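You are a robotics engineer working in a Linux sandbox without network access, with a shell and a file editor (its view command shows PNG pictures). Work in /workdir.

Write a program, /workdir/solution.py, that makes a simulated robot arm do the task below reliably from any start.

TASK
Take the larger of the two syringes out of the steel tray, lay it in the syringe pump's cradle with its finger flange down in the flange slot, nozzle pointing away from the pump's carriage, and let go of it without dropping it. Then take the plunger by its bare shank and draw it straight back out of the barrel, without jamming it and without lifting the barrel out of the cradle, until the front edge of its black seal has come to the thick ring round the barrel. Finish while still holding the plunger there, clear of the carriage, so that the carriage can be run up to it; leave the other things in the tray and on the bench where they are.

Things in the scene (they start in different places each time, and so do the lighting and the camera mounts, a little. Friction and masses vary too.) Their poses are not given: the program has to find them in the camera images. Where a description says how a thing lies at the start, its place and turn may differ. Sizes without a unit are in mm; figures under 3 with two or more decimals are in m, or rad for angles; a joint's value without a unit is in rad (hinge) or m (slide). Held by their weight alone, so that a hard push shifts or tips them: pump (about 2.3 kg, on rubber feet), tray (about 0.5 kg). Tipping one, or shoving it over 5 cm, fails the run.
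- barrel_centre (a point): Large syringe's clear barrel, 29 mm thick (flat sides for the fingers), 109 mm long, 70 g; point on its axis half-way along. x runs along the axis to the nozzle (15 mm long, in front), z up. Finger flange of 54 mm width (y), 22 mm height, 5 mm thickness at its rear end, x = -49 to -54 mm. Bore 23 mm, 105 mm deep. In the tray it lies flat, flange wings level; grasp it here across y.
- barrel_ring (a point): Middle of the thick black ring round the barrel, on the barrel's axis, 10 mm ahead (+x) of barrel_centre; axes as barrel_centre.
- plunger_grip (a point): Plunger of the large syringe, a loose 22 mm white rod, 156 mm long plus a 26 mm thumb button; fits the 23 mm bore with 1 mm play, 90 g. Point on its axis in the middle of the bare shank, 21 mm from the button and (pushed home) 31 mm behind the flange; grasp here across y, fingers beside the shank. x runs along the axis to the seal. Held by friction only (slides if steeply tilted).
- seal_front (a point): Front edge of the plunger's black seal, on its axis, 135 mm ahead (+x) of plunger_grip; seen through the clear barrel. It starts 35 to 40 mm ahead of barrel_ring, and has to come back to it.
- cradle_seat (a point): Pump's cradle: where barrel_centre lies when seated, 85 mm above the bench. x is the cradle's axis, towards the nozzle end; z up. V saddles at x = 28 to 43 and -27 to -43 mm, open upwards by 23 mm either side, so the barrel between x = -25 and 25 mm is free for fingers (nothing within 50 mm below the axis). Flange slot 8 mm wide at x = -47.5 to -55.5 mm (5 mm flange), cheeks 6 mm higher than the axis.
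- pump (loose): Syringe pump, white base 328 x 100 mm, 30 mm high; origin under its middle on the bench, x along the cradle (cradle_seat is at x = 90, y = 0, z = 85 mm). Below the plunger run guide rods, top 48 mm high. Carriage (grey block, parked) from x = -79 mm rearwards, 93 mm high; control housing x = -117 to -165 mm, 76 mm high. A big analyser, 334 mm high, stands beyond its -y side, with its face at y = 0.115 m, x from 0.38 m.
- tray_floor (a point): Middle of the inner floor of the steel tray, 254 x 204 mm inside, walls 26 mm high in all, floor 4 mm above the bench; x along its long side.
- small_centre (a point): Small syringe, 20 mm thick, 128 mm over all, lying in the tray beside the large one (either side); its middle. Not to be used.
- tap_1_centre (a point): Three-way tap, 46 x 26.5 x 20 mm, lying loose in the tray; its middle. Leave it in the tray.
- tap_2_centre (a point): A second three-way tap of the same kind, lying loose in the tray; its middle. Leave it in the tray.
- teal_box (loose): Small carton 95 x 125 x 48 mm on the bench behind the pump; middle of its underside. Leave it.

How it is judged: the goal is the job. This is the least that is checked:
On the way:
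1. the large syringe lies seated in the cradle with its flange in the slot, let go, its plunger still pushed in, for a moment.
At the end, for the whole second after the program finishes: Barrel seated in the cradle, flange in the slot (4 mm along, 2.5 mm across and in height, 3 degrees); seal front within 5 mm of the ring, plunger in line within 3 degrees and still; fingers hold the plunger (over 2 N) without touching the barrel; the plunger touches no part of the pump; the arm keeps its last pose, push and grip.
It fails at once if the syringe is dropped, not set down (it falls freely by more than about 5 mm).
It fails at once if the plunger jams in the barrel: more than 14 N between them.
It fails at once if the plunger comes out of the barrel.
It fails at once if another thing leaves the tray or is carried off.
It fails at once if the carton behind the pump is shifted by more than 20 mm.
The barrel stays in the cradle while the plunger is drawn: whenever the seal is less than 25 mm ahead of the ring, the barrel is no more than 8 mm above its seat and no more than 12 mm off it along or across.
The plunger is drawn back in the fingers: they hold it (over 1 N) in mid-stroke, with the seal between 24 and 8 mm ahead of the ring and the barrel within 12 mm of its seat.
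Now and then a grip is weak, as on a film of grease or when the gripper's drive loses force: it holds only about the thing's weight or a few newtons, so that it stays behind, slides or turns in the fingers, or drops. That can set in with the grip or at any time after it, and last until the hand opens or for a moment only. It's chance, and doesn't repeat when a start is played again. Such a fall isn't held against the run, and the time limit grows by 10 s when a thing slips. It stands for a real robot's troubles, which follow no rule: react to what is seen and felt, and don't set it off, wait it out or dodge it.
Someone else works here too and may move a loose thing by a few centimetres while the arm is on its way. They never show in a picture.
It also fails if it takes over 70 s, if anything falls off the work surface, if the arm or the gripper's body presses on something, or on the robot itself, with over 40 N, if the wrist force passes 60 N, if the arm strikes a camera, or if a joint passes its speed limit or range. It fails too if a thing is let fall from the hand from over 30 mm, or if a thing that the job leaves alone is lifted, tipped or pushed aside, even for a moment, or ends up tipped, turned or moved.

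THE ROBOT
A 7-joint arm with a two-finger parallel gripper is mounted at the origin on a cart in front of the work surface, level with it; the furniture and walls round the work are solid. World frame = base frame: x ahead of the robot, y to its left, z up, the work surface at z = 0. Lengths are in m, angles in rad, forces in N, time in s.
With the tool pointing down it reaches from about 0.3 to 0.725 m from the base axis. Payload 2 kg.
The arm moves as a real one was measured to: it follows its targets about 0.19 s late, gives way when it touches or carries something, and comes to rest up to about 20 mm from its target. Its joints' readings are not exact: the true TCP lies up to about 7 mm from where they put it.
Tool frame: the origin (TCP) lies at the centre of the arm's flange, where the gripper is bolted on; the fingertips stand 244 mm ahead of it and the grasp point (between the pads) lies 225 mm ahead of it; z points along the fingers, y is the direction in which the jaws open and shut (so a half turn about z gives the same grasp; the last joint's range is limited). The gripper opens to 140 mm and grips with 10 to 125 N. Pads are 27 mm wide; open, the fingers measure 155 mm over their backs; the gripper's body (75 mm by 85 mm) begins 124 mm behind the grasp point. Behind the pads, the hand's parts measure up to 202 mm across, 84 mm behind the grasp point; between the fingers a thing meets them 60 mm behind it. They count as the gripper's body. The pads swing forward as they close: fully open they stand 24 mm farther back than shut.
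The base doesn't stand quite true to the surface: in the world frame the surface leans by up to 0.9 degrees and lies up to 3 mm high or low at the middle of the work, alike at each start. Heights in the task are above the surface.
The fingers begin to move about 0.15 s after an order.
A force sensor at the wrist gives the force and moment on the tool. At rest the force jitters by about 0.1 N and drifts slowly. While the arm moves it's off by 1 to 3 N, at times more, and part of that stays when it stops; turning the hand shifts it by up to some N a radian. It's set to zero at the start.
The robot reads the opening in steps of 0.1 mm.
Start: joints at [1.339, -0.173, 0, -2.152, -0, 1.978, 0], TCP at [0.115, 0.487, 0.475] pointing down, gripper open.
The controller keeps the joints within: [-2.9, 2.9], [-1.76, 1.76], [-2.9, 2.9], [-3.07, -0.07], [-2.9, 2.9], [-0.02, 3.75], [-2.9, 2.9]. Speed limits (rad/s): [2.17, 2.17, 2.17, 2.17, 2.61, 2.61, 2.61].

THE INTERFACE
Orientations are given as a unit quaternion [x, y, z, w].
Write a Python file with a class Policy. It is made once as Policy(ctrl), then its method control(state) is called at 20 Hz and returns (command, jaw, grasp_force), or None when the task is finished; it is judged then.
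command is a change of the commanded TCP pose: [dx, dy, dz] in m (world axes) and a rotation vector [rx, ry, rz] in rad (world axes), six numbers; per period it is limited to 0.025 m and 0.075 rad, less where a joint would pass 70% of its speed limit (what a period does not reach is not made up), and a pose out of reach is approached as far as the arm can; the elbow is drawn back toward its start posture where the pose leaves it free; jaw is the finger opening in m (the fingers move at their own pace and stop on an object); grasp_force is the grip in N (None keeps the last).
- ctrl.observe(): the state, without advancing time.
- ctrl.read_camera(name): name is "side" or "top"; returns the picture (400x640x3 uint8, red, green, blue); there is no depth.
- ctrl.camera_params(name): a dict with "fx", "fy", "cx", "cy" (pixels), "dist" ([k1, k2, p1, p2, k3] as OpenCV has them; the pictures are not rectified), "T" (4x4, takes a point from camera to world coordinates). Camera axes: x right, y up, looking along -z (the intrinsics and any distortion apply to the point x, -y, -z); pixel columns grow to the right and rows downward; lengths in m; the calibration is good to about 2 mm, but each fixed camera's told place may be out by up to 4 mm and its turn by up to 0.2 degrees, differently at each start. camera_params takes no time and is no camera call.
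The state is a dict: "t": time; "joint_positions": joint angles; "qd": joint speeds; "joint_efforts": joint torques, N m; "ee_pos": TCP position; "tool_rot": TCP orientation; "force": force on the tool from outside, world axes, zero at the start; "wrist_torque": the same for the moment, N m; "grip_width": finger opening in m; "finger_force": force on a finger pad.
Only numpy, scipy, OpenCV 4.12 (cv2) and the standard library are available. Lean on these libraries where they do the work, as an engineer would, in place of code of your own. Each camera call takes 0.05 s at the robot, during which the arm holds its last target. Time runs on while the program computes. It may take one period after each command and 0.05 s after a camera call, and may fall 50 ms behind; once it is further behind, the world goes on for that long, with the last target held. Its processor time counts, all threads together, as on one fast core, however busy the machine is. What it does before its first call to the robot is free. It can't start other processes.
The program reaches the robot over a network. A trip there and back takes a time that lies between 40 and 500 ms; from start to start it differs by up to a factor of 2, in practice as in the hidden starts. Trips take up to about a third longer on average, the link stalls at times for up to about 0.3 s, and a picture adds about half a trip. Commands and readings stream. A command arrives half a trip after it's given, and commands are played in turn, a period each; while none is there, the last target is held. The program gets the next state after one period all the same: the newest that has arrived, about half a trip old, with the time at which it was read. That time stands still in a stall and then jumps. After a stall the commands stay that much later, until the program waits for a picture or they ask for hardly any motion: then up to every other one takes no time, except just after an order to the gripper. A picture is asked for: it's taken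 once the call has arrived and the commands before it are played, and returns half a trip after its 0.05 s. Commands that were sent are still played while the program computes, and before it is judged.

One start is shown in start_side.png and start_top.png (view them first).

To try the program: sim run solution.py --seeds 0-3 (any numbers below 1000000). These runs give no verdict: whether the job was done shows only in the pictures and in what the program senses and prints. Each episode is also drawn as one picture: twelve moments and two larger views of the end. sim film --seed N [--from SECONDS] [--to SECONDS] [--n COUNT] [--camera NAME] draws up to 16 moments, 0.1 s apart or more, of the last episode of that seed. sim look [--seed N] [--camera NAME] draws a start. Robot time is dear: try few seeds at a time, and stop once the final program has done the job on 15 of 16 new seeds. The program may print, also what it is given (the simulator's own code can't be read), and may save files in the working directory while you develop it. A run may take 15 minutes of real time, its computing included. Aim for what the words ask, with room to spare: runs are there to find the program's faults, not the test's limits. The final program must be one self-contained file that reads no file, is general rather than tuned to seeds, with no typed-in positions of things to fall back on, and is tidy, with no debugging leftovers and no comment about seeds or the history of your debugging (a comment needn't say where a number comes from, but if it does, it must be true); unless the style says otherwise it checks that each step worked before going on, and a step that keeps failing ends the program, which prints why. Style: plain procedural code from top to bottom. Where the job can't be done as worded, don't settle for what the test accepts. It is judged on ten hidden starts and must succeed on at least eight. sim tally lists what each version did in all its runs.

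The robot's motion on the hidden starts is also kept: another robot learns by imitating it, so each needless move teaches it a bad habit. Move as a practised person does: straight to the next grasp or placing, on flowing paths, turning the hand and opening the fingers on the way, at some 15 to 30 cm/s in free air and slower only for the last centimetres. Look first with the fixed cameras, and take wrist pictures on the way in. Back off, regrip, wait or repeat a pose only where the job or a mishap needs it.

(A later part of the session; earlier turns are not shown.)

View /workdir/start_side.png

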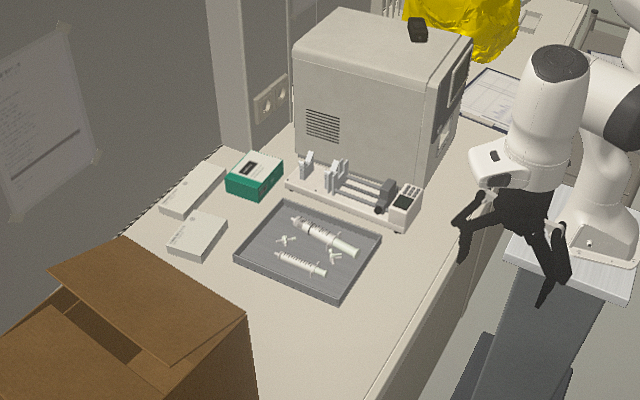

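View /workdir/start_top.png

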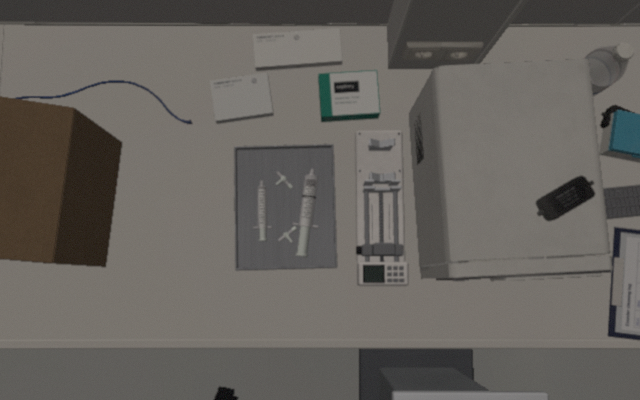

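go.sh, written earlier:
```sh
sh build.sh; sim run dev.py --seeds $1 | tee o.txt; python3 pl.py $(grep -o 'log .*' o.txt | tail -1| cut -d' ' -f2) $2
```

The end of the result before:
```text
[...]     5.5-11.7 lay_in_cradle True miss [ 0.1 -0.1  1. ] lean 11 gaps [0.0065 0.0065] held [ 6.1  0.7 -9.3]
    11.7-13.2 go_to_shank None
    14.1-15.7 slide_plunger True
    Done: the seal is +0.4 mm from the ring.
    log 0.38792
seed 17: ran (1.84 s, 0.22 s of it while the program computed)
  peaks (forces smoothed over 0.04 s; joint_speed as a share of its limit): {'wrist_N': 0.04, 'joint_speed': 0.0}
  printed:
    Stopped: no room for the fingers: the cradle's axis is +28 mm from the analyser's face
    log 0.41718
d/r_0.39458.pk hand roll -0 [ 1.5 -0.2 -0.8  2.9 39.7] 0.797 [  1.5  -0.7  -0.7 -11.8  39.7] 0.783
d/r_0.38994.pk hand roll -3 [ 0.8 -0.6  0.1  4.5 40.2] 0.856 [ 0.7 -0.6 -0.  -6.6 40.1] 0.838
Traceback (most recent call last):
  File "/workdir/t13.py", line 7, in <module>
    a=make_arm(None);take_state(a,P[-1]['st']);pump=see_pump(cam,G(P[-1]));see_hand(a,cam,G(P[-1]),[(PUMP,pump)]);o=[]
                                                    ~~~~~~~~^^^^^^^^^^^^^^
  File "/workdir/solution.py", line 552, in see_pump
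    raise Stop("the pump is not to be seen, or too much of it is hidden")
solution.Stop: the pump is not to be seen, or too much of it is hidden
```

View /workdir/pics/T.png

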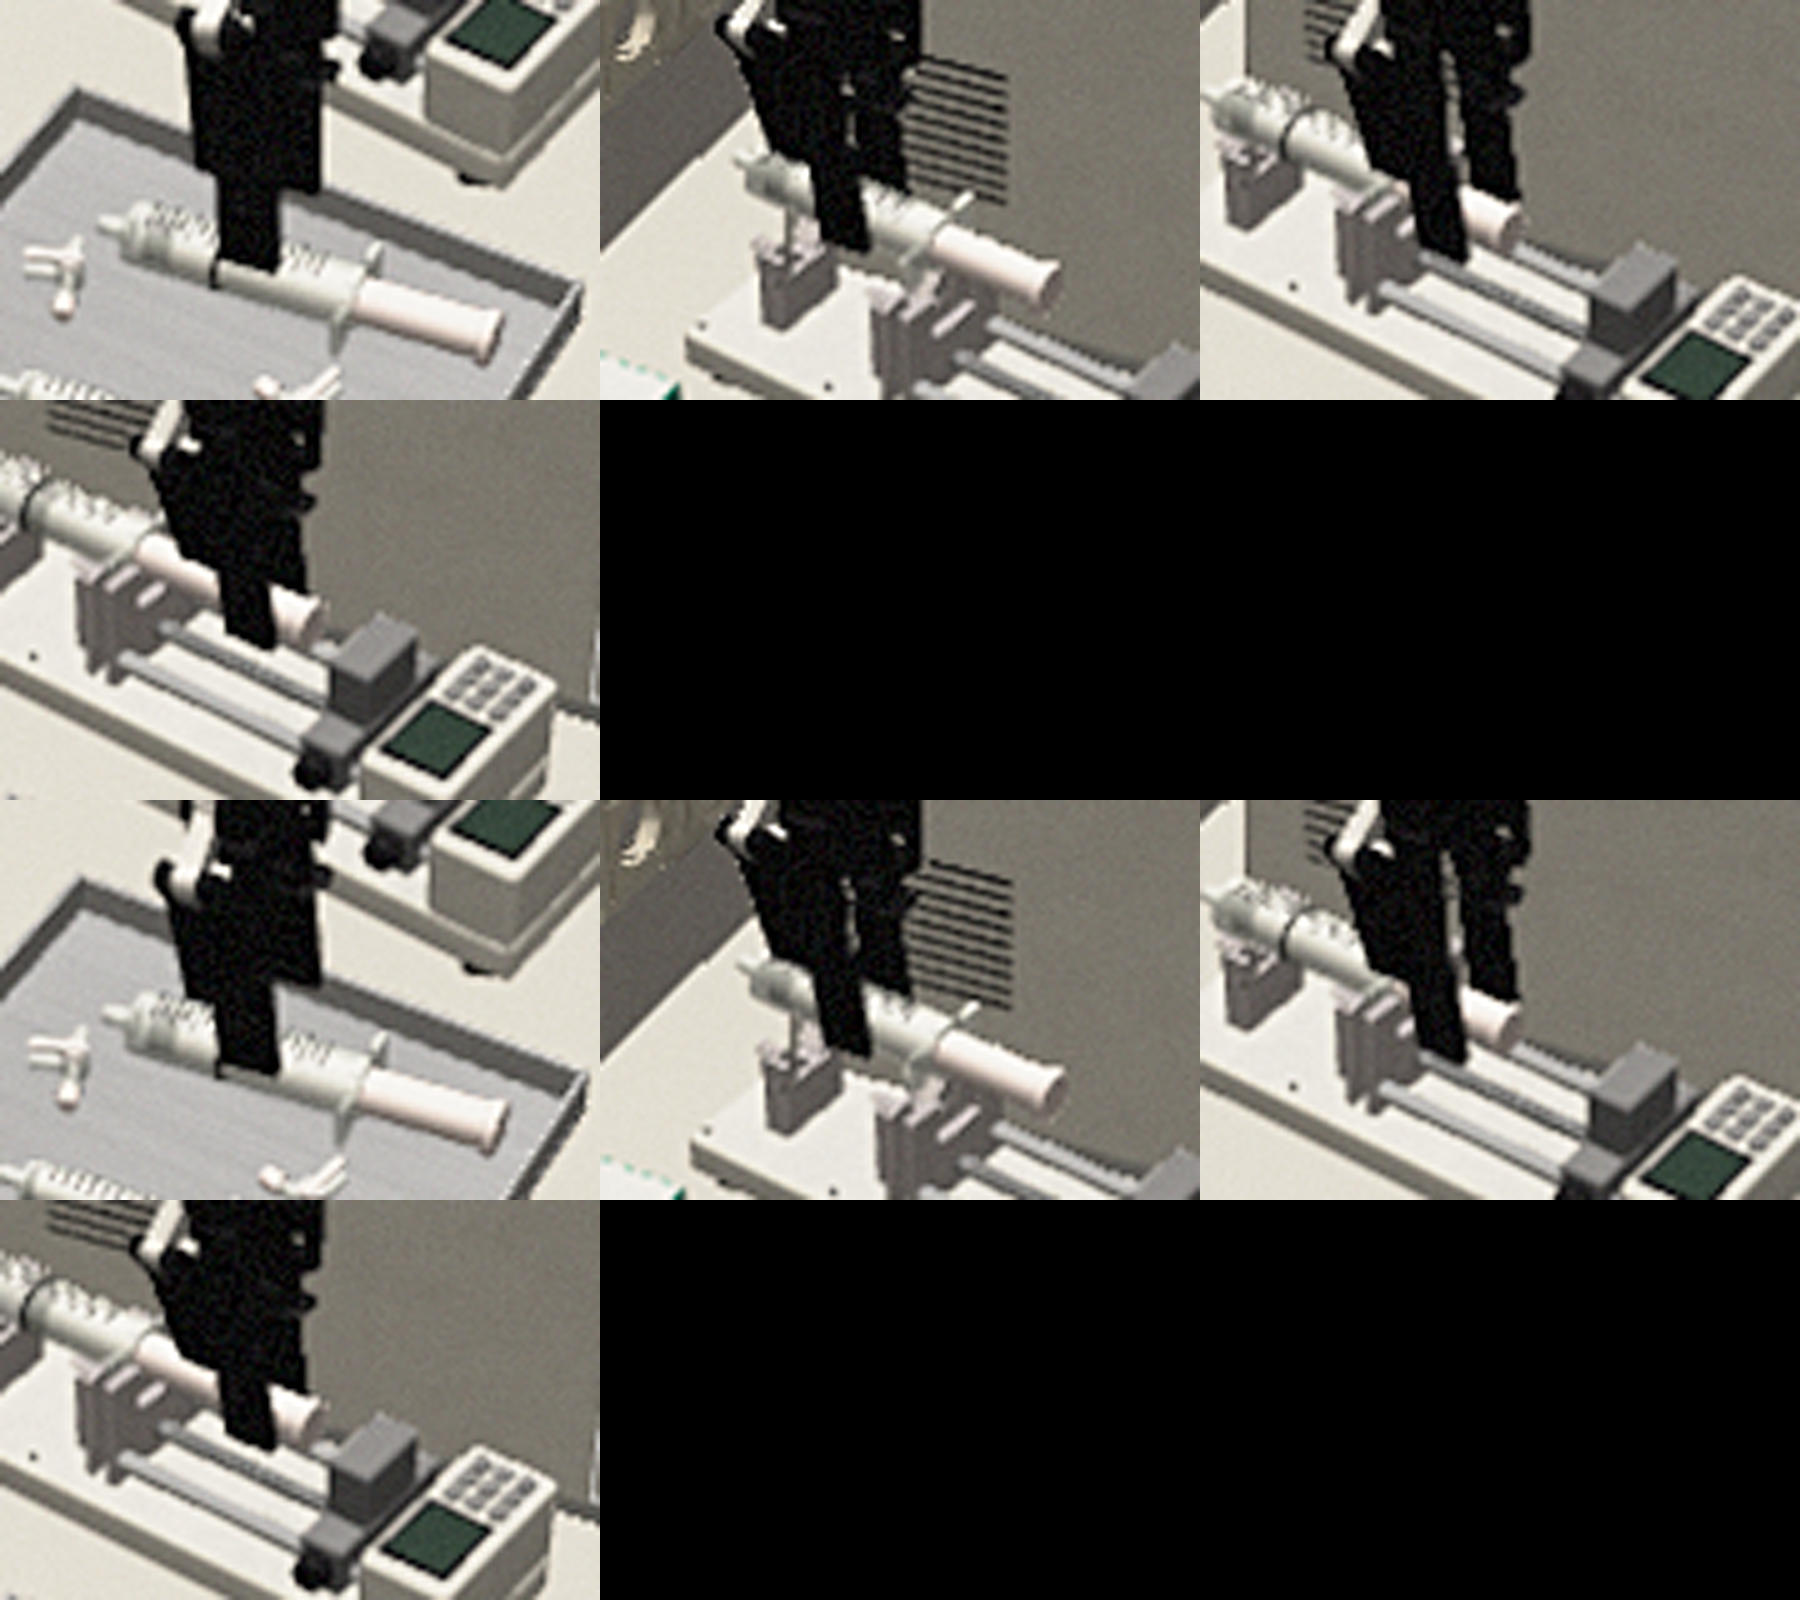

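```bash
cd /workdir && wc solution.py && cat -n solution.py | sed -n 1,520p
```

```bash
cd /workdir && cat go.sh devhook.py devtail.py pl.py; sim tally
```

```text
  867  5308 41295 solution.py
     1	"""Lays the large syringe in the pump's cradle and draws its plunger back to the ring.
     2	
     3	Things are found by fitting simple solid models to the fixed cameras' pictures. The job is one generator, job(),
     4	which yields a command each period.
     5	"""
     6	import itertools
     7	from types import SimpleNamespace
     8	
     9	import cv2
    10	import numpy as np
    11	from scipy.interpolate import BPoly
    12	from scipy.optimize import brentq
    13	from scipy.signal.windows import tukey
    14	from scipy.spatial import ConvexHull
    15	from scipy.spatial.transform import Rotation
    16	
    17	cv2.setNumThreads(1)
    18	MM = 0.001
    19	DEG = np.pi / 180
    20	UP = np.array([0.0, 0.0, 1.0])
    21	
    22	
    23	class Stop(Exception):
    24	    """Ends the program, with the reason."""
    25	
    26	
    27	# ---------------------------------------------------------------- poses (4 x 4 matrices)
    28	
    29	def frame(position=(0, 0, 0), yaw=0.0, pitch=0.0, roll=0.0):
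    30	    T = np.eye(4)
    31	    T[:3, :3] = Rotation.from_euler("ZYX", [yaw, pitch, roll]).as_matrix()
    32	    T[:3, 3] = position
    33	    return T
    34	
    35	
    36	def apply(T, points):
    37	    return np.asarray(points) @ T[:3, :3].T + T[:3, 3]
    38	
    39	
    40	def relative(T, base):
    41	    return np.linalg.inv(base) @ T
    42	
    43	
    44	def angles(T):
    45	    """Yaw, pitch and roll."""
    46	    return Rotation.from_matrix(T[:3, :3]).as_euler("ZYX")
    47	
    48	
    49	def difference(goal, T):
    50	    """Shift and rotation vector, in world axes, that take T to goal."""
    51	    return np.r_[goal[:3, 3] - T[:3, 3], Rotation.from_matrix(goal[:3, :3] @ T[:3, :3].T).as_rotvec()]
    52	
    53	
    54	def displaced(T, shift, turn=(0, 0, 0)):
    55	    T = T.copy()
    56	    T[:3, 3] += shift
    57	    T[:3, :3] = Rotation.from_rotvec(turn).as_matrix() @ T[:3, :3]
    58	    return T
    59	
    60	
    61	# ---------------------------------------------------------------- shapes
    62	# A shape is a list of convex solids (corners, face planes, rough brightness), drawn up in mm; a body is a pair
    63	# (shape, pose). A solid without a brightness is a veil: whatever it covers in a picture is ignored.
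    64	
    65	def solid(corners, shade):
    66	    corners = np.array(corners, float) * MM
    67	    return corners, np.unique(ConvexHull(corners).equations.round(7), axis=0), shade
    68	
    69	
    70	def box(x, y, z, shade):
    71	    return solid(list(itertools.product(x, y, z)), shade)
    72	
    73	
    74	def prism(x, outline, shade):
    75	    return solid([(end, y, z) for end in x for y, z in outline], shade)
    76	
    77	
    78	def rod(x, radius, shade, y=0.0, z=0.0, sides=12):
    79	    turns = (np.arange(sides) + 0.5) * 2 * np.pi / sides
    80	    corner = radius / np.cos(np.pi / sides) ** 0.67
    81	    return prism(x, np.c_[y + corner * np.cos(turns), z + corner * np.sin(turns)], shade)
    82	
    83	
    84	def pump_shape():
    85	    shape = [box((-164, 164), (-50, 50), (10.5, 30), 1.0),                  # base
    86	             box((-165, -117), (-49.3, 49.3), (30, 76), 1.0),               # control housing
    87	             box((-157.6, -122), (-1.8, 41.4), (75, 76.5), 0.24),           # display
    88	             box((-157, -125), (-40, -7.5), (75, 77), 0.7),                 # keys
    89	             box((-103.7, -79), (-41.2, 41.2), (32, 62.4), 0.54),           # carriage
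    90	             box((-103.7, -79), (-20.7, 20.7), (62.4, 93), 0.54),
    91	             solid([(-91.4 + 8.3 * np.cos(a), y, 50.7 + 8.3 * np.sin(a))    # its knob
    92	                    for y in (41.2, 52) for a in np.arange(8) * np.pi / 4], 0.13),
    93	             rod((-117, 29), 3.9, 0.56, 0, 44.7, 6)]                        # lead screw
    94	    shape += [rod((-117, 29), 4.6, 0.76, y, 44.8, 6) for y in (-30, 30)]    # guide rods
    95	    for saddle in (118, 133), (47, 63):
    96	        shape += [box(saddle, (-21.5, 21.5), (30, 69.7), 0.85)]
    97	        shape += [prism(saddle, [(0, 65.2), (22.7 * s, 87.6), (27.7 * s, 82.6), (5 * s, 60.2)], 0.85) for s in (-1, 1)]
    98	    for cheek in (42.5, 46.5), (29, 34.5):
    99	        shape += [box(cheek, (-17, 17), (30, 66.3), 0.85)]
   100	        shape += [box(cheek, (17 * s, 35.5 * s), (30, 91), 0.85) for s in (-1, 1)]
   101	    return shape
   102	
   103	
   104	def hand_shape(opening):
   105	    """The two pads, with the linkage and body above them veiled."""
   106	    half, tip = opening / 2 / MM, -19 + 24 * (opening / 0.14) ** 2.4
   107	    shape = [box((-40, 40), (-70, 70), (100, 260), None)]
   108	    for s in (-1, 1):
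   109	        shape += [box((-13.5, 13.5), (s * half, s * (half + 5.8)), (tip, tip + 65), 0.1),
   110	                  prism((-14, 14), [(s * half, tip + 66), (s * (half + 20), tip + 63), (s * 68, 140), (0, 140)], None)]
   111	    return shape
   112	
   113	
   114	PUMP = pump_shape()
   115	BARREL = [rod((-53.9, 54.5), 13.3, 1.0),
   116	          rod((8.8, 11.2), 14.6, 0.3),                                      # ring
   117	          box((-36, 46), (-5.5, 5.5), (10, 13.4), 0.88),                    # printed scale
   118	          rod((54.5, 69), 4, 1.0, sides=6),                                 # nozzle
   119	          box((-54, -49), (-27, 27), (-11, 11), 1.0)]                       # flange
   120	PLUNGER = [rod((-106, 36), 10.5, 1.05),                                     # pushed home, in the barrel's frame
   121	           rod((-111, -106), 12.5, 1.05),                                   # thumb button
   122	           rod((36, 50), 13.45, 0.8)]                                       # seal, as it shows through the barrel
   123	
   124	
   125	def syringe_bodies(T, drawn):
   126	    return [(BARREL, T), (PLUNGER, T @ frame((-drawn, 0, 0)))]
   127	
   128	
   129	# ---------------------------------------------------------------- fitting shapes to pictures
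   130	
   131	LIGHT = np.array([-0.04, 0.06, 0.4])                                        # usual gain in brightness along a normal
   132	FINE = 3                                                                    # rays across a pixel when fitting
   133	
   134	
   135	def make_camera(params):
   136	    K = np.array([[params["fx"], 0, params["cx"]], [0, params["fy"], params["cy"]], [0, 0, 1]])
   137	    dist = np.array(params["dist"], float)
   138	    T = np.array(params["T"]) @ np.diag([1.0, -1, -1, 1])
   139	    pixels = np.mgrid[:400, :640][::-1].reshape(2, -1).T.astype(np.float32)
   140	    flat = cv2.undistortPoints(pixels[:, None], K, dist).reshape(400, 640, 2)
   141	    rays = (np.dstack([flat, np.ones((400, 640))]) @ T[:3, :3].T).astype(np.float32)
   142	    return SimpleNamespace(K=K, dist=dist, eye=T[:3, 3], from_world=np.linalg.inv(T), rays=rays)
   143	
   144	
   145	def project(cam, points):
   146	    local = apply(cam.from_world, points).reshape(-1, 3)
   147	    if not len(local):
   148	        return np.zeros((0, 2))
   149	    return cv2.projectPoints(local, np.zeros(3), np.zeros(3), cam.K, cam.dist)[0][:, 0]
   150	
   151	
   152	def back_project(cam, pixel, height):
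   153	    ray = cv2.getRectSubPix(cam.rays, (1, 1), tuple(map(float, pixel)))[0, 0]
   154	    return cam.eye + ray * (height - cam.eye[2]) / ray[2]
   155	
   156	
   157	def blur(image, sigma):
   158	    return cv2.GaussianBlur(image, (0, 0), sigma)
   159	
   160	
   161	def shrink(image):
   162	    return cv2.resize(image.astype(np.float32), None, fx=1 / FINE, fy=1 / FINE, interpolation=cv2.INTER_AREA)
   163	
   164	
   165	def outline_points(cam, bodies):
   166	    return project(cam, np.vstack([apply(T, s[0]) for shape, T in bodies for s in shape if s[2] is not None]))
   167	
   168	
   169	def window(cam, bodies, margin):
   170	    """Picture rectangle (left, top, right, bottom) round the bodies."""
   171	    pixels = outline_points(cam, bodies)
   172	    low = np.clip(pixels.min(0) - margin, 0, [632, 392]).astype(int)
   173	    high = np.clip(pixels.max(0) + margin + 1, low + 8, [640, 400]).astype(int)
   174	    return (*low, *high)
   175	
   176	
   177	def render(cam, bodies, rect, fine):
   178	    """Casts fine x fine rays a pixel. Returns each ray's face (0 for none), depth and direction, and for each face
   179	    its body and its shading terms: the brightness in the usual light, and how it changes as the light moves."""
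   180	    left, top, right, bottom = rect
   181	    rays = cv2.resize(cam.rays[top:bottom, left:right], None, fx=fine, fy=fine)
   182	    faces = np.zeros(rays.shape[:2], np.int32)
   183	    depth = np.full(rays.shape[:2], 9.0, np.float32)
   184	    owners, shading = [-1], [np.zeros(4)]
   185	    for index, (shape, T) in enumerate(bodies):
   186	        for corners, planes, shade in shape:
   187	            pixels = (project(cam, apply(T, corners)) - [left, top] + 0.5) * fine
   188	            (u0, v0), (u1, v1) = np.maximum([pixels.min(0) - 1, pixels.max(0) + 2], 0).astype(int)
   189	            part = np.s_[v0:v1, u0:u1]
   190	            if not faces[part].size:
   191	                continue
   192	            normals = planes[:, :3] @ T[:3, :3].T
   193	            gap = normals @ (cam.eye - T[:3, 3]) + planes[:, 3]
   194	            nearness = -(normals / gap[:, None]).astype(np.float32) @ rays[part].reshape(-1, 3).T
   195	            front = nearness[gap > 0]
   196	            entry = front.min(0).reshape(faces[part].shape)
   197	            hit = (entry > nearness[gap <= 0].max(0).reshape(entry.shape)) & (entry * depth[part] > 1)
   198	            depth[part][hit] = 1 / entry[hit]
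   199	            faces[part][hit] = len(owners) + front[:, hit.ravel()].argmin(0)
   200	            owners += [index] * len(front)
   201	            shading += list((np.nan if shade is None else shade) * np.c_[0.6 + normals @ LIGHT, planes[:, :3]][gap > 0])
   202	    return faces, depth, rays, np.array(owners), np.array(shading)
   203	
   204	
   205	def paint(picture, faces, owners, shading):
   206	    """Paints the faces like the picture: each body gets a fitted light, from which big faces may stray, and the
   207	    background is filled in from round about. Returns the painting and what it leaves unexplained."""
   208	    bare = cv2.erode((shrink(faces > 0) == 0).astype(np.float32), np.ones((5, 5)))
   209	    ground = (blur(picture * bare, 2.5) + 1e-4 * picture.mean()) / (blur(bare, 2.5) + 1e-4)
   210	    ground = cv2.resize(ground, None, fx=FINE, fy=FINE)
   211	    shading = np.nan_to_num(shading)
   212	    area = np.bincount(faces.ravel(), minlength=len(owners)) + 1e-3
   213	    colours, rest = np.zeros(len(owners), np.float32), picture
   214	    for _ in range(3):
   215	        spread = cv2.resize(rest, None, fx=FINE, fy=FINE, interpolation=cv2.INTER_NEAREST)
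   216	        seen = colours + np.bincount(faces.ravel(), spread.ravel(), len(owners)) / area
   217	        lit = np.zeros(len(owners))
   218	        for own in owners == np.arange(owners.max() + 1)[:, None]:
   219	            weighted = shading[own].T * area[own]
   220	            ridge = np.diag([1e-4, 0.003, 0.01, 0.01]) * (area[own].sum() + 1)
   221	            lit[own] = shading[own] @ np.linalg.solve(weighted @ shading[own] + ridge, weighted @ seen[own])
   222	        colours = (lit + (seen - lit) * area / (area + 500 * FINE ** 2)).astype(np.float32)
   223	        painting = np.where(faces > 0, colours[faces], ground)
   224	        rest = picture - shrink(painting)
   225	    return painting, rest
   226	
   227	
   228	def fit(cam, gray, place, guess, spread, others=(), sigma=1.5):
   229	    """Refines the parameters of place(parameters) -> bodies by Gauss-Newton steps on the painting's edges.
   230	
   231	    spread is how far each parameter may be expected from the guess, others are bodies that stay put, and sigma is
   232	    the blur to start with. Returns the parameters and the share of the bodies' contrast that is explained.
   233	    """
   234	    guess, spread = np.array(guess, float), np.array(spread, float)
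   235	    values = guess
   236	    for _ in range(12):
   237	        bodies = place(values)
   238	        rect = left, top, right, bottom = window(cam, bodies, 5)
   239	        picture = gray[top:bottom, left:right]
   240	        faces, depth, rays, owners, shading = render(cam, bodies + list(others), rect, FINE)
   241	        painting, rest = paint(picture, faces, owners, shading)
   242	        nudged = [place(values + nudge) for nudge in np.diag(spread) / 100]
   243	        slopes = np.zeros((len(values), picture.size), np.float32)
   244	        for axis, (dv, du) in enumerate([(0, 1), (1, 0)]):
   245	            v, u = np.nonzero(faces[dv:, du:] != faces[:len(faces) - dv, :faces.shape[1] - du])
   246	            contrast = painting[v + dv, u + du] - painting[v, u]
   247	            nearer = depth[v + dv, u + du] < depth[v, u]                    # an edge moves with its nearer side
   248	            v, u = v + dv * nearer, u + du * nearer
   249	            for index, (_, T) in enumerate(bodies):
   250	                own = owners[faces[v, u]] == index
   251	                points = cam.eye + rays[v[own], u[own]] * depth[v[own], u[own], None]
   252	                cells = v[own] // FINE * picture.shape[1] + u[own] // FINE
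   253	                start = project(cam, points)[:, axis]
   254	                for k, moved in enumerate(nudged):
   255	                    flow = project(cam, apply(moved[index][1] @ np.linalg.inv(T), points))[:, axis] - start
   256	                    slopes[k] -= np.bincount(cells, 100 * flow * contrast[own] / FINE, picture.size)
   257	        slopes = np.array([blur(s.reshape(picture.shape), sigma).ravel() for s in slopes])
   258	        seen = blur(shrink(np.isnan(shading)[faces, 0]), sigma).ravel() < 0.03
   259	        error = blur(rest, sigma).ravel()
   260	        edges = seen * (slopes ** 2).sum(0)
   261	        scale = max(0.1 * picture.mean(), np.sqrt(edges @ error ** 2 / (edges.sum() + 1e-9)))
   262	        weighted = slopes * seen / (scale ** 2 + error ** 2)
   263	        values = values + spread * np.linalg.solve(weighted @ slopes.T + np.eye(len(values)),
   264	                                                   weighted @ error - (values - guess) / spread)
   265	        travel = np.abs(outline_points(cam, place(values)) - outline_points(cam, bodies)).max()
   266	        if sigma <= 0.7 and travel < 0.15:
   267	            break
   268	        if travel < 0.3 * sigma:
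   269	            sigma = max(0.7, sigma / 2.5)
   270	    own = seen & (blur(shrink((faces > 0) & (owners[faces] < len(bodies))), 1).ravel() > 0.1)
   271	    if own.sum() < 20:
   272	        return values, 0.0
   273	    return values, 1 - blur(rest, 0.7).ravel()[own].var() / blur(picture, 0.7).ravel()[own].var()
   274	
   275	
   276	def search(cam, gray, shape, centre, reach, yaws, ground, others=()):
   277	    """Coarse template search for a shape lying level within reach of centre. Returns x, y and yaw."""
   278	    margin = int(reach * cam.K[0, 0] / np.linalg.norm(centre - cam.eye))
   279	    if others:
   280	        hidden = cv2.dilate((render(cam, others, (0, 0, 640, 400), 1)[0] > 0).astype(np.uint8), np.ones((5, 5)))
   281	        left, top, right, bottom = window(cam, [(shape, frame(centre, np.mean(yaws)))], 3)
   282	        gray = np.where(hidden, np.percentile(gray[top:bottom, left:right], 60), gray).astype(np.float32)
   283	    gray = blur(gray, 1.0)
   284	    found = []
   285	    for yaw in yaws:
   286	        bodies = [(shape, frame(centre, yaw))]
   287	        rect = left, top, right, bottom = window(cam, bodies, 3)
   288	        faces, _, _, _, shading = render(cam, bodies, rect, 1)
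   289	        template = blur(np.where(faces > 0, shading[faces, 0], ground).astype(np.float32), 1.0)
   290	        mask = cv2.dilate((faces > 0).astype(np.float32), np.ones((5, 5)))
   291	        u0, v0 = max(left - margin, 0), max(top - margin, 0)
   292	        scores = cv2.matchTemplate(gray[v0:bottom + margin, u0:right + margin], template, cv2.TM_CCOEFF_NORMED, mask=mask)
   293	        _, score, _, (u, v) = cv2.minMaxLoc(np.nan_to_num(scores, posinf=0))
   294	        x, y, _ = back_project(cam, project(cam, centre)[0] + [u0 + u - left, v0 + v - top], centre[2])
   295	        found.append((score, x, y, yaw))
   296	    return max(found)[1:]
   297	
   298	
   299	# ---------------------------------------------------------------- the arm
   300	# "hand" is the frame at the grasp point, with z back up the tool and y across the jaws. The arm acts like a soft
   301	# spring with dry friction in each joint; the spring, damping and friction figures were fitted to its logged motion.
   302	
   303	PERIOD = 0.05
   304	LAG = 7                                                                     # periods until a command shows in readings
   305	LINKS = [(0, 0.333, 0), (0, 0, -1), (0, 0.316, 1), (0.0825, 0, 1), (-0.0825, 0.384, -1), (0, 0, 1), (0.088, 0.107, 1)]
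   306	HOME = np.array([1.339, -0.173, 0, -2.152, 0, 1.978, 0])
   307	TCP_TO_HAND = frame((0, 0, 0.225), roll=np.pi) @ frame(yaw=1.2 * DEG)       # the jaws stand turned from the readings
   308	READING_ERROR = np.array([-4.5, 0, -4.5]) * MM                              # usual true place of the hand less its reading
   309	JOINT_STIFFNESS, TOOL_STIFFNESS = np.diag([46, 35, 58, 29, 41, 29, 11.6]), np.diag([459] * 3 + [17.9] * 3)
   310	JOINT_DAMPING, TOOL_DAMPING = np.diag([5.9, 8.8, 7.4, 7.4, 4.4, 2.9, 1.5]), np.diag([43] * 3 + [2.5] * 3)
   311	JOINT_INERTIA, TOOL_MASS = np.diag([0.2, 0.7, 0, 0, 0.3, 0.09, 0.03]), 5.5
   312	FRICTION = 0.93 * np.array([0.79, 1.29, 0.83, 0.88, 0.94, 0.71, 0.43])      # a little less, so that it doesn't hunt
   313	TORQUE_BIAS = np.array([0.16, -0.28, 0.43, -0.05, 0.06, 0.12, 0.01])
   314	SAG = 3.59                                                                  # weight that the arm leaves uncompensated, N
   315	ELBOW_PULL = np.array([0, 0.07, 0.04, 0.07, 0, 0.07, 0])
   316	
   317	
   318	def kinematics(q):
   319	    """TCP pose and Jacobian."""
   320	    T, axes, origins = np.eye(4), [], []
   321	    for (a, d, sa), c, s in zip(LINKS, np.cos(q), np.sin(q)):
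   322	        ca = 1 - abs(sa)
   323	        T = T @ [[c, -s, 0, a], [s * ca, c * ca, -sa, -d * sa], [s * sa, c * sa, ca, d * ca], [0, 0, 0, 1]]
   324	        axes.append(T[:3, 2])
   325	        origins.append(T[:3, 3])
   326	    return T, np.vstack([np.cross(axes, T[:3, 3] - origins).T, np.transpose(axes)])
   327	
   328	
   329	def make_arm(ctrl):
   330	    tcp = kinematics(HOME)[0]
   331	    hand = tcp @ TCP_TO_HAND
   332	    return SimpleNamespace(
   333	        ctrl=ctrl, state=None, fresh=True, hand=hand, hands=[hand] * 4,     # readings
   334	        wrenches=[np.zeros(6)] * 4, tare=np.zeros(6), shift=READING_ERROR,
   335	        goal=hand, jaw=0.14, grip=30.0, load=0.0,                           # what is wanted
   336	        planned=HOME, target=HOME, command=tcp, sliding=np.zeros(7),        # the model's state
   337	        trim=np.zeros(6), free_for=0, history=[(hand, np.zeros(6))] * (LAG + 6))
   338	
   339	
   340	def take_state(arm, state):
   341	    arm.fresh = arm.state is None or state["t"] > arm.state["t"]
   342	    arm.state = state
   343	    tcp = frame(state["ee_pos"])
   344	    tcp[:3, :3] = Rotation.from_quat(state["tool_rot"]).as_matrix()
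   345	    arm.hand = tcp @ TCP_TO_HAND
   346	    if arm.fresh:
   347	        arm.wrenches = arm.wrenches[1:] + [np.r_[state["force"], state["wrist_torque"]]]
   348	        arm.hands = arm.hands[1:] + [arm.hand]
   349	
   350	
   351	def tare(arm):
   352	    arm.tare = np.mean(arm.wrenches, 0)
   353	
   354	
   355	def felt(arm):
   356	    return (np.mean(arm.wrenches[-2:], 0) - arm.tare)[:3]
   357	
   358	
   359	def felt_across(arm):
   360	    """Force across the jaws, from the wrist moment, which is much less noisy than the force itself."""
   361	    return (np.mean(arm.wrenches[-2:], 0) - arm.tare)[3:] @ arm.hand[:3, 0] / 0.235
   362	
   363	
   364	def beyond(value, dead):
   365	    return value - np.clip(value, -dead, dead)
   366	
   367	
   368	def update_trim(arm):
   369	    """Learns what the model misses, in slow motion only, and across the direction of travel."""
   370	    goal, trim = arm.history[-LAG]
   371	    recent = np.array([g[:3, 3] for g, _ in arm.history])
   372	    speed = np.linalg.norm(np.diff(recent, axis=0), axis=1).max() / PERIOD
   373	    travel = difference(arm.history[-3][0], arm.history[-LAG - 4][0])
   374	    if not arm.fresh or speed > 0.05 or np.linalg.norm(travel[3:]) > 0.02:
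   375	        return
   376	    error = difference(goal, arm.hand)
   377	    error[:3] -= travel[:3] * (travel[:3] @ error[:3]) / (travel[:3] @ travel[:3] + (0.7 * MM) ** 2)
   378	    error = beyond(error, np.repeat([0.15 * MM, 0.002], 3))
   379	    rate, limit = np.repeat([0.08 * MM, 0.0006], 3), np.repeat([0.006, 0.02], 3)
   380	    arm.trim = np.clip(arm.trim + np.clip(0.15 * (trim + error - arm.trim), -rate, rate), -limit, limit)
   381	
   382	
   383	def step(arm, goal, free=True):
   384	    """One period's command: to the pose whose spring pull overcomes friction, damping and load and so takes the
   385	    hand to goal."""
   386	    if np.linalg.norm(felt(arm)) > 20:
   387	        raise Stop("the hand has run into something")
   388	    arm.free_for = arm.free_for + 1 if free else 0
   389	    if arm.free_for > LAG:
   390	        update_trim(arm)
   391	    arm.goal = goal
   392	    arm.history = arm.history[1:] + [(goal, arm.trim)]
   393	    T, J = kinematics(arm.planned)
   394	    inverse, elbow = np.linalg.pinv(J), np.linalg.svd(J)[2][-1]
   395	    needed = inverse @ difference(displaced(goal, arm.trim[:3], arm.trim[3:]) @ np.linalg.inv(TCP_TO_HAND), T)
   396	    compliance = np.linalg.inv(JOINT_STIFFNESS + J.T @ TOOL_STIFFNESS @ J)
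   397	    damping = 0.78 * (JOINT_DAMPING + J.T @ TOOL_DAMPING @ J) / PERIOD       # not all of it, or the hand overshoots
   398	    acceleration = np.clip(np.diff([g[:3, 3] for g, _ in arm.history[-3:]], 2, axis=0)[0] / PERIOD ** 2, -1, 1)
   399	    torque = TORQUE_BIAS + J[2] * (SAG + arm.load) + (JOINT_INERTIA @ inverse[:, :3] + TOOL_MASS * J[:3].T) @ acceleration
   400	
   401	    def outcome(swing):
   402	        change = needed + swing * elbow
   403	        sliding = np.clip(arm.sliding + change / 0.0003, -1, 1)
   404	        return change, sliding, arm.planned + change + compliance @ (damping @ change + FRICTION * sliding + torque)
   405	
   406	    # The robot chooses the elbow's target itself: find the swing of the elbow that goes with its choice.
   407	    spare = np.linalg.svd(kinematics(arm.target)[1])[2][-1]
   408	    chosen = spare @ (arm.target + ELBOW_PULL * (HOME - arm.target))
   409	    change, arm.sliding, arm.target = outcome(brentq(lambda s: spare @ outcome(s)[2] - chosen, -1, 1, xtol=1e-6))
   410	    arm.planned = arm.planned + change
   411	    command = difference(kinematics(arm.target)[0], arm.command)
   412	    command /= max(1, np.linalg.norm(command[:3]) / 0.024, np.linalg.norm(command[3:]) / 0.07)
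   413	    arm.command = displaced(arm.command, command[:3], command[3:])
   414	    return command, arm.jaw, arm.grip
   415	
   416	
   417	def path(start, goal, speed, via=()):
   418	    """Poses, one a period, along a Bezier curve to goal, with a soft start and stop."""
   419	    points = np.array([start[:3, 3], *via, goal[:3, 3]])
   420	    curve = BPoly(points[:, None], [0, 1])(np.linspace(0, 1, 200))
   421	    run = np.r_[0, np.cumsum(np.linalg.norm(np.diff(curve, axis=0), axis=1) + 1e-9)]
   422	    turn = difference(goal, start)[3:]
   423	    cruise = max(run[-1] / speed, np.linalg.norm(turn) / 0.8)
   424	    ramp = 0.25 + min(1.2 * speed, cruise)
   425	    time = max(cruise, ramp) + ramp
   426	    shares = np.cumsum(tukey(int(time / PERIOD) + 2, 2 * ramp / time)[1:-1])
   427	    for share in shares / shares[-1]:
   428	        yield displaced(start, [np.interp(share * run[-1], run, c) for c in curve.T] - points[0], turn * share)
   429	
   430	
   431	def at_rest(arm):
   432	    return np.linalg.norm(arm.hands[-1][:3, 3] - arm.hands[0][:3, 3]) < 0.6 * MM
   433	
   434	
   435	def move(arm, goal, speed, via=(), within=2 * MM, stop=lambda: False):
   436	    """Takes the hand to goal and waits until the readings have come within reach of it. False if stop() cut in."""
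   437	    for pose in path(arm.goal, goal, speed, via):
   438	        if stop():
   439	            return False
   440	        yield step(arm, pose)
   441	    for _ in range(30):
   442	        if stop():
   443	            return False
   444	        if np.linalg.norm(difference(goal, arm.hand)[:3]) < within and (within > MM or at_rest(arm)):
   445	            break
   446	        yield step(arm, goal)
   447	    return True
   448	
   449	
   450	def rise(arm, height):
   451	    """Backs out along the fingers from where the hand is."""
   452	    yield from move(arm, arm.hand @ frame((0, 0, height)), 0.12, within=4 * MM)
   453	
   454	
   455	def holding(arm, thickness):
   456	    return abs(arm.state["grip_width"] - thickness) < 3 * MM and arm.state["finger_force"] > 0.3 * arm.grip
   457	
   458	
   459	def close_on(arm, thickness, force):
   460	    """Closes the fingers gently. Returns whether they hold something that thick, firmly."""
   461	    arm.grip = force
   462	    for _ in range(30):
   463	        arm.jaw = max(arm.jaw - 0.05 * PERIOD, thickness - 10 * MM)
   464	        yield step(arm, arm.goal, free=False)
   465	        if holding(arm, thickness):
   466	            return True
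   467	    return False
   468	
   469	
   470	def let_go(arm, opening, periods=LAG + 2):
   471	    arm.jaw = opening
   472	    for _ in range(periods):
   473	        yield step(arm, arm.goal, free=False)
   474	    arm.load = 0.0
   475	
   476	
   477	def press(arm, lowest):
   478	    """Lowers the hand until it bears down with a few newtons, giving way across the jaws so that a V can centre
   479	    the barrel. Returns False if it came down to lowest without meeting that force."""
   480	    tare(arm)
   481	    calm = waited = 0
   482	    while calm < 2 and waited < 30:
   483	        force = felt(arm)
   484	        across = np.cross(UP, arm.hand[:3, 0])
   485	        sink = np.clip(5 * MM * (3.2 - force[2]), -0.01, 0.022) if arm.goal[2, 3] > lowest else 0.0
   486	        velocity = 3 * MM * beyond(force @ across, 0.4) * across - sink * UP
   487	        yield step(arm, displaced(arm.goal, velocity * PERIOD), free=np.linalg.norm(force) < 0.8)
   488	        calm = calm + 1 if force[2] > 2.4 and abs(force @ across) < 0.9 and at_rest(arm) else 0
   489	        waited += sink < 0.005
   490	    return felt(arm)[2] > 2
   491	
   492	
   493	# ---------------------------------------------------------------- seeing the things
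   494	# Things' poses are as the side camera has them, at their known heights; arm.shift takes readings into that frame.
   495	
   496	BENCH = frame((0.52, 0.33, 0), pitch=0.42 * DEG, roll=-0.14 * DEG) @ frame((-0.52, -0.33, 0))   # its measured lean
   497	WORK_CENTRE, WORK_REACH = np.array([0.52, 0.33, 0]), 0.3
   498	SEAT = frame(np.array([90 + 2.4, -4.0, 85 - 0.6]) * MM)                     # with the fits' offset, measured by touch
   499	AXIS_IN_TRAY = 18.5 * MM
   500	
   501	
   502	def picture(arm, name="side"):
   503	    image = arm.ctrl.read_camera(name)
   504	    take_state(arm, arm.ctrl.observe())
   505	    return image.mean(2, dtype=np.float32)
   506	
   507	
   508	def seen_hand(arm):
   509	    return displaced(arm.hand, arm.shift)
   510	
   511	
   512	def reading(arm, T):
   513	    return displaced(T, -arm.shift)
   514	
   515	
   516	def hand_bodies(arm):
   517	    return [(hand_shape(arm.state["grip_width"]), seen_hand(arm))]
   518	
   519	
   520	def on_bench(x, y, yaw, height=0.0):
```

```text
sh build.sh; sim run dev.py --seeds $1 | tee o.txt; python3 pl.py $(grep -o 'log .*' o.txt | tail -1| cut -d' ' -f2) $2

def _wrap():
    G = globals(); f0 = fit
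    def f(cam, gray, place, guess, spread, others=(), sigma=1.5):
        v, q = f0(cam, gray, place, guess, spread, others, sigma); b = place(v)[0]
        n = 'pump' if b[0] is PUMP else 'syr' if b[0] is BARREL else 'hand'
        if VERB: print('   ', n, ' '.join('%.1f' % x for x in v * np.where(np.array(spread) > .02, 57.3, 1e3)), 'q%.2f' % q)
        return v, q
    G['fit'] = f
    for name in ('pick_up', 'lay_in_cradle', 'press', 'go_to_shank', 'close_on', 'slide_plunger', 'put_back'):
        def mk(g, name):
            def w(arm, *a, **k):
                t = arm.state['t']; r = yield from g(arm, *a, **k)
                x = ''
                if name == 'press': x = (difference(arm.hand, arm.goal)[:3] * 1e3).round(1), 'z over aim %.1f' % ((arm.hand[2, 3] - a[0] - .012) * 1e3), 'dxy', (difference(arm.hand, arm.history[0][0])[:2] * 1e3).round(1)
                if name == 'lay_in_cradle' and r: x = 'miss', (difference(arm.hand, over_cradle(arm, a[1]))[:3] * 1e3).round(1), 'lean %.0f' % (a[1].lean / DEG), 'gaps', np.round(a[1].gaps, 4), 'held', (a[1].held[:3, 3] * 1e3).round(1)
                if name not in ('press', 'close_on') or VERB: print('%.1f-%.1f' % (t, arm.state['t']), name, r, *x)
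                return r
            return w
        G[name] = mk(G[name], name)
VERB = 0
_wrap()

import pickle, time as _time
_Base = Policy
class _Ctrl:
    def __init__(s, c, o): s.c = c; s.o = o
    def observe(s): return s.c.observe()
    def camera_params(s, n): return s.c.camera_params(n)
    def read_camera(s, n):
        im = s.c.read_camera(n); s.o.pics.append(dict(name=n, im=im, st=s.c.observe(), i=len(s.o.log))); return im
class Policy(_Base):
    def __init__(s, ctrl):
        s.log = []; s.pics = []; s.raw = ctrl
        super().__init__(_Ctrl(ctrl, s))
    def control(s, st):
        r = None
        try:
            r = super().control(st)
        finally:
            if r is None:
                par = {n: s.raw.camera_params(n) for n in ('top', 'side')}
                key = '%.5f' % par['top']['T'][0][3]
                print('log', key)
                pickle.dump(dict(log=s.log, pics=s.pics, par=par, ends=getattr(s.arm,'ends',None)), open('d/r_%s.pk' % key, 'wb'))
        if r is not None:
            a = s.arm
            s.log.append(dict(st, goal=a.goal, hand=a.hand, cmd=a.command, trim=a.trim, jaw=a.jaw, tare=a.tare, load=a.load))
        return r
import sys,pickle,kin
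from solution import *
def show(key,t0=0,t1=99):
    D=pickle.load(open('d/r_%s.pk'%key,'rb'));L=D['log'];ix=[i for i,l in enumerate(L) if t0<=l['t']<=t1];t=np.array([L[i]['t'] for i in ix])
    E=np.array([difference(L[i]['hand'],L[max(i-6,0)]['goal']) for i in ix]);F=np.array([L[i]['force'] for i in ix]);H=np.array([L[i]['hand'][:3,3] for i in ix]);g=lambda k:np.array([L[i][k] for i in ix])
    c=lambda A,lim=1e9:[(t,np.clip(A[:,j],-lim,lim)) for j in range(3)]
    kin.plot([('err mm',c(E*1e3,5)),('err deg',c(E[:,3:]*57.3,1.5)),('trim',c(g('trim')*1e3)),('F',c(F-g('tare')[:,:3],8)),('Fz raw',[(t,F[:,2])]),('Tq',c(g('wrist_torque'))),('z',[(t,np.clip(H[:,2],0,.15)*1e3)]),('w, ff',[(t,np.clip(g('grip_width')*1e3,0,50)),(t,g('finger_force'))])],'pics/P.png',H=150)
    cam=make_camera(D['par']['side']);I=[]
    for p in D['pics'][1:]:
        if p['name']!='side':continue
        s=p['st'];u=project(cam,s['ee_pos']+Rotation.from_quat(s['tool_rot']).apply([0,0,.225]))[0].astype(int)
        I.append(cv2.resize(p['im'][u[1]-35:u[1]+45,u[0]-50:u[0]+70,::-1],None,fx=5,fy=5,interpolation=cv2.INTER_CUBIC))
    while len(I)%3:I.append(I[0]*0)
    cv2.imwrite('pics/I.png',np.vstack([np.hstack(I[k:k+3]) for k in range(0,len(I),3)]))
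if __name__=='__main__': show(sys.argv[1],*map(float,sys.argv[2:]))
versions 1-1: 4 runs
version 2, probe2.py: 1 runs, on seeds 0; peak wrist force 1 N, highest fall 0 mm, largest shift of a thing to be left alone 0 mm
version 3, probe.py: 5 runs, on seeds 15,17,21,23,28; peak wrist force 0 N, highest fall 0 mm, largest shift of a thing to be left alone 0 mm
version 4, probe3.py: 2 runs, on seeds 17,21; peak wrist force 1 N, highest fall 0 mm, largest shift of a thing to be left alone 0 mm
version 5, probe4.py: 1 runs, on seeds 21; peak wrist force 1 N, highest fall 0 mm, largest shift of a thing to be left alone 0 mm
version 6, dev.py: 1 runs, on seeds 2; peak wrist force 2 N, highest fall 0 mm, largest shift of a thing to be left alone 0 mm
version 7, dev.py: 1 runs, on seeds 2; peak wrist force 3 N, highest fall 0 mm, largest shift of a thing to be left alone 0 mm
version 8, dev.py: 1 runs, on seeds 2; peak wrist force 4 N, highest fall 0 mm, largest shift of a thing to be left alone 0 mm
version 9, dev.py: 5 runs, on seeds 3-7; peak wrist force 5 N, highest fall 1 mm, largest shift of a thing to be left alone 0 mm
version 10, dev.py: 2 runs, on seeds 8-9; peak wrist force 3 N, highest fall 1 mm, largest shift of a thing to be left alone 0 mm
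version 11, dev.py: 1 runs, on seeds 15; peak wrist force 4 N, highest fall 0 mm, largest shift of a thing to be left alone 0 mm
version 12, dev.py: 1 runs, on seeds 15; peak wrist force 4 N, highest fall 0 mm, largest shift of a thing to be left alone 0 mm
version 13, dev.py: 4 runs, on seeds 17,112,119,131; peak wrist force 3 N, highest fall 0 mm, largest shift of a thing to be left alone 0 mm
The program as it stands hasn't run.
```

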